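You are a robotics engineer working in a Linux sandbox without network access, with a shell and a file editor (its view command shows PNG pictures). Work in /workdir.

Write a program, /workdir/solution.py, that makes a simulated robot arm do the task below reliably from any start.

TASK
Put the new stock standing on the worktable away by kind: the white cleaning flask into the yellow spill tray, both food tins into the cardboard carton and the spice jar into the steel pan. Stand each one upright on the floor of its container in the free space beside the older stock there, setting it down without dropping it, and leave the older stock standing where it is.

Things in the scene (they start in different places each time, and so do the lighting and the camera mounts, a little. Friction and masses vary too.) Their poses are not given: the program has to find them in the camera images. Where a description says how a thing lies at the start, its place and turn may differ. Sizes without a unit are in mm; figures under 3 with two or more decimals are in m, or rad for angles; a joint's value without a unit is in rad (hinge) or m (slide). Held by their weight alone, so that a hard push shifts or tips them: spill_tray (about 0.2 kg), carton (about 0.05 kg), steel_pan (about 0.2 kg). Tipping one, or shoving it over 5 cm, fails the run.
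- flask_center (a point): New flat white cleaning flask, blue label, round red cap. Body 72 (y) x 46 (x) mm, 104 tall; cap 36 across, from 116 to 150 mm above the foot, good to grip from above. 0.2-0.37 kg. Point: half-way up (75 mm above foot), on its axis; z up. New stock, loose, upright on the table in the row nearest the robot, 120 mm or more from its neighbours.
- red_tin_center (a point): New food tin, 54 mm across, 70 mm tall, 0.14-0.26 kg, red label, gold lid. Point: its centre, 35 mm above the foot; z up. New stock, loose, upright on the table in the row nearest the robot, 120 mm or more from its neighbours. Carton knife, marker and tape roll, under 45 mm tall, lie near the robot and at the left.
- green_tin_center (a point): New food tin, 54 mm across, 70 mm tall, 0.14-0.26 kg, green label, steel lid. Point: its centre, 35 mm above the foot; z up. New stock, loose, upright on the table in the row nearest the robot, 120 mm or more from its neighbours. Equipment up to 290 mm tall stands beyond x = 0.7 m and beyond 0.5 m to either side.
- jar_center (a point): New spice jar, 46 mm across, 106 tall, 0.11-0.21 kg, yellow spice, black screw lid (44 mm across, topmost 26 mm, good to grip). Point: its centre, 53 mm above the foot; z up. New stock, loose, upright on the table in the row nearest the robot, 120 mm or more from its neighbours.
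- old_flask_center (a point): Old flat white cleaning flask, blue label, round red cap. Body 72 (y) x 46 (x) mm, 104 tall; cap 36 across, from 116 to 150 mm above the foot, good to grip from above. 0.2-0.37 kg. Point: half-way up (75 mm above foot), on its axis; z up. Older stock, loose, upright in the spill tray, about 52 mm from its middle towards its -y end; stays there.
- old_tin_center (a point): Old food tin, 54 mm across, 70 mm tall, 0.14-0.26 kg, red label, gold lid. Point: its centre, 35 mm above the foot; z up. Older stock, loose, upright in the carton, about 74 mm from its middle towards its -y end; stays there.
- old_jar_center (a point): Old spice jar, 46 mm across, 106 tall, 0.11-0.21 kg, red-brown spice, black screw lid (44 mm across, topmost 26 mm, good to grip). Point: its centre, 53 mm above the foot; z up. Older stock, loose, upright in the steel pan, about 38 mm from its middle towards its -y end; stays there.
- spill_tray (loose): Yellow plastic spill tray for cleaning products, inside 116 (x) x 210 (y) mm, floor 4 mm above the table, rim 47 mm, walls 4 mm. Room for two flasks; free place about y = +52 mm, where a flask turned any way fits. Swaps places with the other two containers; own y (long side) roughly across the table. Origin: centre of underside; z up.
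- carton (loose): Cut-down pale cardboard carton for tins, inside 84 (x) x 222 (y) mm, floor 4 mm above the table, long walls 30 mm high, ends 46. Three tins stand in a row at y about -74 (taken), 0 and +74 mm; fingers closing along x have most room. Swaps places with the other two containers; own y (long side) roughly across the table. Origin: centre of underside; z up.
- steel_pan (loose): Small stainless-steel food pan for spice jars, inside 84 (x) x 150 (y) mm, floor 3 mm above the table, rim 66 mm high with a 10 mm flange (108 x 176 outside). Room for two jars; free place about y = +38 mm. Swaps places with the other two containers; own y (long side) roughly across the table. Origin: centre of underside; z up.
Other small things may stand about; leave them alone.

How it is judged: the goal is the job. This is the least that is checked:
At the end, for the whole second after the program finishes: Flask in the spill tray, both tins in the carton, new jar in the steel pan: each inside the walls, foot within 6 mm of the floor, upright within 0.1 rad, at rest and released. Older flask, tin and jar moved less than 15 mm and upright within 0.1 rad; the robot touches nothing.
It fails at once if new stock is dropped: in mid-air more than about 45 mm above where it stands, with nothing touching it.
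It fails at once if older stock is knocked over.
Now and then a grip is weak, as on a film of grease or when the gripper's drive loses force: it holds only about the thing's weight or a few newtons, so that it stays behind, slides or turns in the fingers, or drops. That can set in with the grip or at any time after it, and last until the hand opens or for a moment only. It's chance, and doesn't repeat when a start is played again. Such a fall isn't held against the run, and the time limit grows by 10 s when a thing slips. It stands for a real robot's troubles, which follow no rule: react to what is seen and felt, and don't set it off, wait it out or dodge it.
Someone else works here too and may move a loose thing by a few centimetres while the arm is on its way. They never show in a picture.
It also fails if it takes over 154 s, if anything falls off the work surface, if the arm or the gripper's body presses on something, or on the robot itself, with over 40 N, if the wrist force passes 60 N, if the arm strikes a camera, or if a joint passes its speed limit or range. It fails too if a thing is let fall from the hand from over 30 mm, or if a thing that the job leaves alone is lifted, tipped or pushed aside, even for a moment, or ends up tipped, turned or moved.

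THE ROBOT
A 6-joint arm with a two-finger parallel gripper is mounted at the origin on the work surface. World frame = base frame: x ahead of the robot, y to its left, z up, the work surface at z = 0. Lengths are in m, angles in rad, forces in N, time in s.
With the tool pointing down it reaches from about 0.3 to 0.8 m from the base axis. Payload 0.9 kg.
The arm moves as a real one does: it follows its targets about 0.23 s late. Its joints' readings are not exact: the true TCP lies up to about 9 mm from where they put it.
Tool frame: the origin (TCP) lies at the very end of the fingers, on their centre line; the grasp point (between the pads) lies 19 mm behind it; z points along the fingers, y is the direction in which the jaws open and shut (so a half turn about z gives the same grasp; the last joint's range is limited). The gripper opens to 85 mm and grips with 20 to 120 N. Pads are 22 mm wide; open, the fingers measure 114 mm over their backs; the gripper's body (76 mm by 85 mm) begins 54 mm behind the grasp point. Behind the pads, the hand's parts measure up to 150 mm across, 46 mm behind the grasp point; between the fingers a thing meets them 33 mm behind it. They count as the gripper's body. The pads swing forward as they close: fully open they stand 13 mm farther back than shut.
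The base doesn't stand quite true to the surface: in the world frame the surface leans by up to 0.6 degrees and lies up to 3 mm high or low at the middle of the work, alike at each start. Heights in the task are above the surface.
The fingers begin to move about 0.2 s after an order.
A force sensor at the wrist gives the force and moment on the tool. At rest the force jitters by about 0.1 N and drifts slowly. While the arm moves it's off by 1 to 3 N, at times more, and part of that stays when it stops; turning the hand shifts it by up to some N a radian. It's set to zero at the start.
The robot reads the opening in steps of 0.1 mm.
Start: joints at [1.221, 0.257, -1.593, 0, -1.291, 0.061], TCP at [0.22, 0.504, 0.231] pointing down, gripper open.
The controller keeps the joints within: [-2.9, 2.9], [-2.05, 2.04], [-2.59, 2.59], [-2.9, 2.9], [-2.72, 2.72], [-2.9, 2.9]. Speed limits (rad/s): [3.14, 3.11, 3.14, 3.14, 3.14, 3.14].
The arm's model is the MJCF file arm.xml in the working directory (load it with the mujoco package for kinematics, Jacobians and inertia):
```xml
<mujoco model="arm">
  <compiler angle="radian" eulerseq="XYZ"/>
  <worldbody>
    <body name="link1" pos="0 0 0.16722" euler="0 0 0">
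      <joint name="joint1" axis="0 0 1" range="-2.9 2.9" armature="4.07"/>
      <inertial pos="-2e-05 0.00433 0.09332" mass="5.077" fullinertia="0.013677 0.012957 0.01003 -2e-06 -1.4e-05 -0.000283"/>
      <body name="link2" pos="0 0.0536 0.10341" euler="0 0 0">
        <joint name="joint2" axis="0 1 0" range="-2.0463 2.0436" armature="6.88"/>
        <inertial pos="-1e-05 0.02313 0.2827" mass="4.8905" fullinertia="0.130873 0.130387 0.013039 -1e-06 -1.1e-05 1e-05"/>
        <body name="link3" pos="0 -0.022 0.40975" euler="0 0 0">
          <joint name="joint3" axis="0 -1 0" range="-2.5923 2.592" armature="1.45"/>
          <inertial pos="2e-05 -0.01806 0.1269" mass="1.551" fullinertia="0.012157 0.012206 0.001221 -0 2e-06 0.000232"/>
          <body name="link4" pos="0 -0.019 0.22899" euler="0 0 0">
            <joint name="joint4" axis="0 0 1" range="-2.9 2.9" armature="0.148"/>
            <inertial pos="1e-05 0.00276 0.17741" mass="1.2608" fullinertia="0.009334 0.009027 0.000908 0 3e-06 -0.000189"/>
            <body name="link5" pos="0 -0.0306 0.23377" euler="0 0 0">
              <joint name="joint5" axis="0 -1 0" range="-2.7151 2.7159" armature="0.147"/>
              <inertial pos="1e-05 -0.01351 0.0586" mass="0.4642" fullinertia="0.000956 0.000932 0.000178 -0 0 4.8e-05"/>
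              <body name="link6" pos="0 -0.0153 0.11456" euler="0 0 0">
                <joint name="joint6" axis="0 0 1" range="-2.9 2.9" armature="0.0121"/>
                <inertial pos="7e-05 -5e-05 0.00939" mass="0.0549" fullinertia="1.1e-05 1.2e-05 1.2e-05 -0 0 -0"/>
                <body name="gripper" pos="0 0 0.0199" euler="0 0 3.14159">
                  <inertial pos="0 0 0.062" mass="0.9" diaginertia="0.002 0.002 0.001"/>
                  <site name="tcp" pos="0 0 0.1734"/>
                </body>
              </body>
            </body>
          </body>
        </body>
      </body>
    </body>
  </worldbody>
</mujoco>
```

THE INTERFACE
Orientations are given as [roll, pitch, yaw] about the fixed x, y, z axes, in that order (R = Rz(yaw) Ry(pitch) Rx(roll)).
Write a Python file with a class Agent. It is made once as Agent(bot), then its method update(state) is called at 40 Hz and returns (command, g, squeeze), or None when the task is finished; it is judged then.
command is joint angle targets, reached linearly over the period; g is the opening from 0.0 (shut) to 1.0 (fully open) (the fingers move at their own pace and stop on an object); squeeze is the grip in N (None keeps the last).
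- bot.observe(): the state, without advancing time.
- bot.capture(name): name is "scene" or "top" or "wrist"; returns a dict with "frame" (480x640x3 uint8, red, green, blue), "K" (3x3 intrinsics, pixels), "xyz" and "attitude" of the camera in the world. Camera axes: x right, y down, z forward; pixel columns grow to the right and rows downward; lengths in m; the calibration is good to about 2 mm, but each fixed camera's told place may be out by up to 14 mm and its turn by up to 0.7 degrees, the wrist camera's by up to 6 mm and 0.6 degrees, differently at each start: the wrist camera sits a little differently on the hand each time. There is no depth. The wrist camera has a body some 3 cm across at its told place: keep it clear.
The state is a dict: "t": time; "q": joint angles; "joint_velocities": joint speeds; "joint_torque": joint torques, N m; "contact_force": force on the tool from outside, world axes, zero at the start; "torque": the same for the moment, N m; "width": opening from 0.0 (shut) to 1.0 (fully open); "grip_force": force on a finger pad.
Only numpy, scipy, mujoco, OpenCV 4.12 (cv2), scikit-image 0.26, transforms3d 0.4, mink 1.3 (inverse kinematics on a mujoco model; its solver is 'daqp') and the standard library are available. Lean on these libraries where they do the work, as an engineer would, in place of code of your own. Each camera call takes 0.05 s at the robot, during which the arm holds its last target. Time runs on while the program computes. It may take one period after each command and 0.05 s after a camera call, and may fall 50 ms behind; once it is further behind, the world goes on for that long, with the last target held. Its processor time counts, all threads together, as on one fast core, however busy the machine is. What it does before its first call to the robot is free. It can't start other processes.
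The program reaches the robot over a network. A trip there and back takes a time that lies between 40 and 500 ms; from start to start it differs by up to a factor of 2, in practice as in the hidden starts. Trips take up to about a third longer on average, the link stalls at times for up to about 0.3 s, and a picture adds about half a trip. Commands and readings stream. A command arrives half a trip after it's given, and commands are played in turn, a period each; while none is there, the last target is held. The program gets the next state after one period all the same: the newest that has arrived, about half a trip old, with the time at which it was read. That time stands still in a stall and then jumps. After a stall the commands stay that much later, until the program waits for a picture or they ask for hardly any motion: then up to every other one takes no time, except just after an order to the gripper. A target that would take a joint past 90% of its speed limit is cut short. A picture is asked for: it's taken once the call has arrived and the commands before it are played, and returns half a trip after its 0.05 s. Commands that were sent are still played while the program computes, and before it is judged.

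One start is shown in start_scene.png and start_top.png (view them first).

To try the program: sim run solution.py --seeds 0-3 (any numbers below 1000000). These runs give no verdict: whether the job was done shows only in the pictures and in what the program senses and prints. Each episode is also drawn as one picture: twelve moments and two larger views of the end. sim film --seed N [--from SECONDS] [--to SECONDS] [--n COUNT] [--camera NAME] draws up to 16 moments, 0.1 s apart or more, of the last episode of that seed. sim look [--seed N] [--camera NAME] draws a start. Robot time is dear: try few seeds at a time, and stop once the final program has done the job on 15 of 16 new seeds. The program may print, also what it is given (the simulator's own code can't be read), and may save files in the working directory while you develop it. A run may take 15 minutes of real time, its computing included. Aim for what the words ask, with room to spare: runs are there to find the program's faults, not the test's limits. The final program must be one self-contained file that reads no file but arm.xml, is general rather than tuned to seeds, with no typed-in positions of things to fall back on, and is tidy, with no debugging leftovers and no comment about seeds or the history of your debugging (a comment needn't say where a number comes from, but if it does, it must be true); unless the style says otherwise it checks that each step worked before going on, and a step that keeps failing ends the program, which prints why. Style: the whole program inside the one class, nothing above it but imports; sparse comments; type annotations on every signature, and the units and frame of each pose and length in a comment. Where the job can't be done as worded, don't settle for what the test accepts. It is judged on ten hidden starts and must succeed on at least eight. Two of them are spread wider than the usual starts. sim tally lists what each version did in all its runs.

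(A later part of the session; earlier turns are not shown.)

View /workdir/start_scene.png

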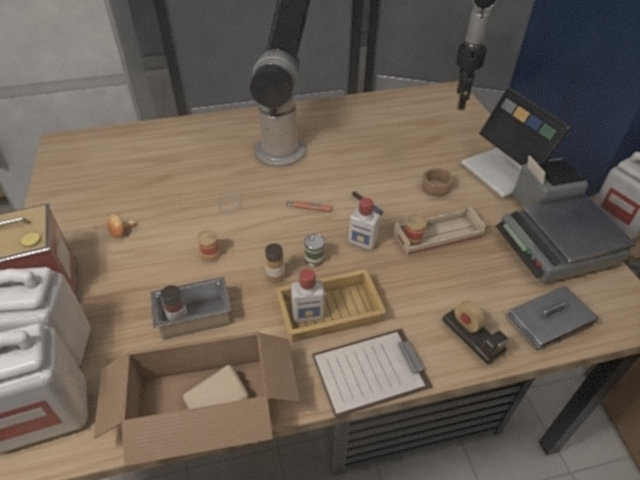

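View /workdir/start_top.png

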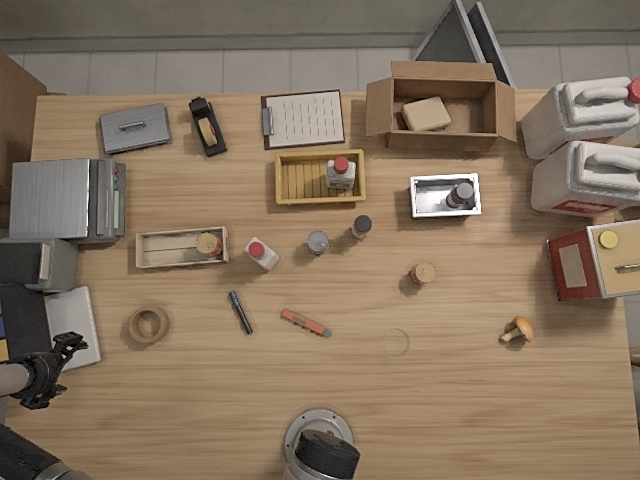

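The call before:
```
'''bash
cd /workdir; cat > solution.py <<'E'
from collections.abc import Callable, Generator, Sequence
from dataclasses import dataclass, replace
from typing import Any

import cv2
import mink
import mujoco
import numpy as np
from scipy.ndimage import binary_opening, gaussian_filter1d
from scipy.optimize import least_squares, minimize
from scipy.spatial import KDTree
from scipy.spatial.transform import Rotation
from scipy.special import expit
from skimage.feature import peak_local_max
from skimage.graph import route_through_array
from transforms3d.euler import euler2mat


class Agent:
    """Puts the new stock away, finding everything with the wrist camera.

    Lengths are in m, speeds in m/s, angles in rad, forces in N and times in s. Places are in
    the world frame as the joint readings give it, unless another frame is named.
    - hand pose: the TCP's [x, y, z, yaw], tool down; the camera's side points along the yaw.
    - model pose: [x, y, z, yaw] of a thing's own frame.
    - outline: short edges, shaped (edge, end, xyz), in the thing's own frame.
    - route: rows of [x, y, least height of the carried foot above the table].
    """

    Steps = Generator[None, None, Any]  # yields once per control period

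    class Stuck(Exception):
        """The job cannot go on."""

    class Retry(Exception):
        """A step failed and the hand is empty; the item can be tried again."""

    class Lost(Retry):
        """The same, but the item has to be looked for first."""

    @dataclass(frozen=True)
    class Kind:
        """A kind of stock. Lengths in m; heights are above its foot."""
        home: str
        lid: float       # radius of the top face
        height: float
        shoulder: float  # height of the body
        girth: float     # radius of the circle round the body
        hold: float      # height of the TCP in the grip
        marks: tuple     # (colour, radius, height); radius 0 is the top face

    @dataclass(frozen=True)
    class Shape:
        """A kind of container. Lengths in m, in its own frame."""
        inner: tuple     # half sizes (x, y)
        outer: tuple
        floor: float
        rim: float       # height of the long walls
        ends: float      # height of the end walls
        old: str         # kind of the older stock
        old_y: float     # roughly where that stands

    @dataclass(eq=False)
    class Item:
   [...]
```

```text
        if self._support(views, self._ring(kind.lid, kind.height), self._standing(item.xy))[1] < 0.75:
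2 0 1.8 0.2 [(60, 13), (51, 20), (34, 17), (54, 16)] [52, 53, 54, 57, 51, 55] 1385 3.5
9 0 0.5 0.1 [(57, 13), (44, 23), (36, 11), (41, 18)] [51, 52, 50, 54, 55, 54] 896 3.5
103 0 0.0 0.0 [(53, 11), (43, 18), (29, 13), (49, 14)] [54, 50, 50, 55, 51, 53] 1197 3.5
109 0 0.0 0.0 [(60, 20), (51, 18), (27, 17), (54, 16)] [54, 52, 57, 56, 53, 58] 1346 3.6
112 0 0.0 0.0 [(60, 18), (49, 19), (36, 20), (50, 12)] [55, 46, 53, 59, 51, 55] 1293 3.4
117 0 0.0 0.0 [(59, 16), (50, 20), (38, 19), (51, 19)] [59, 58, 56, 62, 55, 59] 1414 3.3
119 0 0.0 0.0 [(66, 15), (51, 19), (32, 8), (53, 13)] [48, 45, 56, 55, 49, 56] 813 3.4
121 0 0.0 0.0 [(59, 18), (50, 19), (40, 19), (48, 14)] [52, 53, 54, 58, 51, 58] 1360 3.4
124 0 0.0 0.0 [(63, 15), (46, 20), (35, 11), (51, 15)] [46, 47, 52, 55, 52, 56] 1341 3.3
126 0 0.0 0.0 [(61, 11), (51, 19), (39, 10), (52, 16)] [55, 47, 50, 62, 51, 55] 1009 3.5
103 26.4 spill tray gap 75 True [0.34] [1.9 0.7] [0, -1, 0]
103 27.8 spill tray gap 67 True [0.35] [0.5 0.4] [0, 10, 0]
103 45.3 steel pan  gap 46 True [0.44] [-0.8  2.7] [0, 0, 0]
103 62.5 carton     gap 51 True [0.34] [-3.2  3. ] [0, 3, 0]
103 83.6 carton     gap 51 True [0.37] [0.6 1.3] [0, 0, 0]
109 29.0 spill tray gap 63 True [0.47] [1.5 2.7] [0, 0, 0]
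109 45.5 steel pan  gap 48 True [0.34] [0.8 0.3] [1, 3, 3]
109 64.6 carton     gap 51 True [0.39] [-3.4  6.9] [0, 8, 8]
109 89.4 carton     gap 50 True [0.46] [ 1.6 -0. ] [0, 0, 3]
112 28.3 spill tray gap 64 True [0.51] [-0.8  0.5] [0, 0, 0]
112 48.7 steel pan  gap 47 True [0.46] [0.4 0.9] [0, 0, 0]
112 67.2 carton     gap 52 True [0.4] [-1.2  1.9] [2, 1, 0]
112 86.7 carton     gap 51 True [0.41] [1.5 2.3] [3, 3, 0]
117 28.1 spill tray gap 76 True [0.44] [-1.4  1.5] [0, -1, 0]
117 30.9 spill tray gap 62 True [0.3, 0.29] [-1.5  1.4] [0, 0, 0]
117 62.3 steel pan  gap 46 True [0.42] [-1.8  2. ] [0, 0, 1]
117 87.7 carton     gap 48 True [0.4] [-2.3  4.4] [0, 0, 2]
117 106.1 carton     gap 51 True [0.39] [1.4 2. ] [0, 2, 0]
119 35.7 spill tray gap 65 True [0.44] [0.3 3.4] [0, 0, 0]
119 53.8 steel pan  gap 44 True [0.4] [0.1 1.8] [0, 0, 0]
119 74.8 carton     gap 51 True [0.38] [-1.5  4.9] [5, 1, 1]
119 109.0 carton     gap 50 True [0.38] [2.4 1.5] [0, 4, 1]
121 30.1 spill tray gap 66 True [0.34] [-1.5  2. ] [0, 0, 0]
121 46.9 steel pan  gap 46 True [0.29, 0.29] [ 1.4 -0. ] [0, 0, 0]
121 65.5 carton     gap 50 True [0.4] [-1.2  1.5] [3, 3, 1]
121 80.6 carton     gap 54 True [0.37] [2. 0.] [3, 0, 0]
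121 82.3 carton     gap 50 True [0.36] [ 1.9 -1.2] [5, 4, 4]
124 28.9 spill tray gap 64 True [0.46] [0.2 1.6] [0, 0, 0]
124 45.1 steel pan  gap 56 True [0.43] [0.1 0.7] [0, 0, -1]
124 47.2 steel pan  gap 44 True [0.46] [0.8 0.7] [0, 0, 0]
124 69.4 carton     gap 50 True [0.38] [0.3 0.4] [12, 0, 1]
124 88.3 carton     gap 51 True [0.41] [1.7 3.4] [0, 0, 1]
126 30.4 spill tray gap 65 True [0.37] [-4.4 -1.3] [0, 0, 0]
126 48.3 steel pan  gap 46 True [0.47] [-2.3  2.3] [1, 1, 0]
126 67.1 carton     gap 49 True [0.42] [-0.5  2.8] [0, 0, 0]
126 84.4 carton     gap 50 True [0.41] [-3.3 -0.7] [0, 0, 3]
good 0.9166666666666666 none 0.027777777777777776 wrong 0.05555555555555555 0.10548054000000029
flask 88 good 0.65 none 0.12 wrong [19.9 20.  20.  20.  29.2 29.2 29.2 29.2 27.8 27.8 27.8 27.8 14.7 14.7 14.8 14.8  2.  16.6 16.5 16.8] min score 0.02
jar 140 good 0.91 none 0.03 wrong [3.2 3.1 3.1 3.2 4.7 4.8 4.9 4.7] min score 0.49
red tin 132 good 0.98 none 0.0 wrong [2.5 2. ] min score 0.32
green tin 144 good 0.89 none 0.0 wrong [2.6 2.9 2.6 2.6 3.4 3.3 3.5 2.4 2.5 3.6 3.5 3.5 3.5 3.2 3.2 3.3] min score 0.44
```

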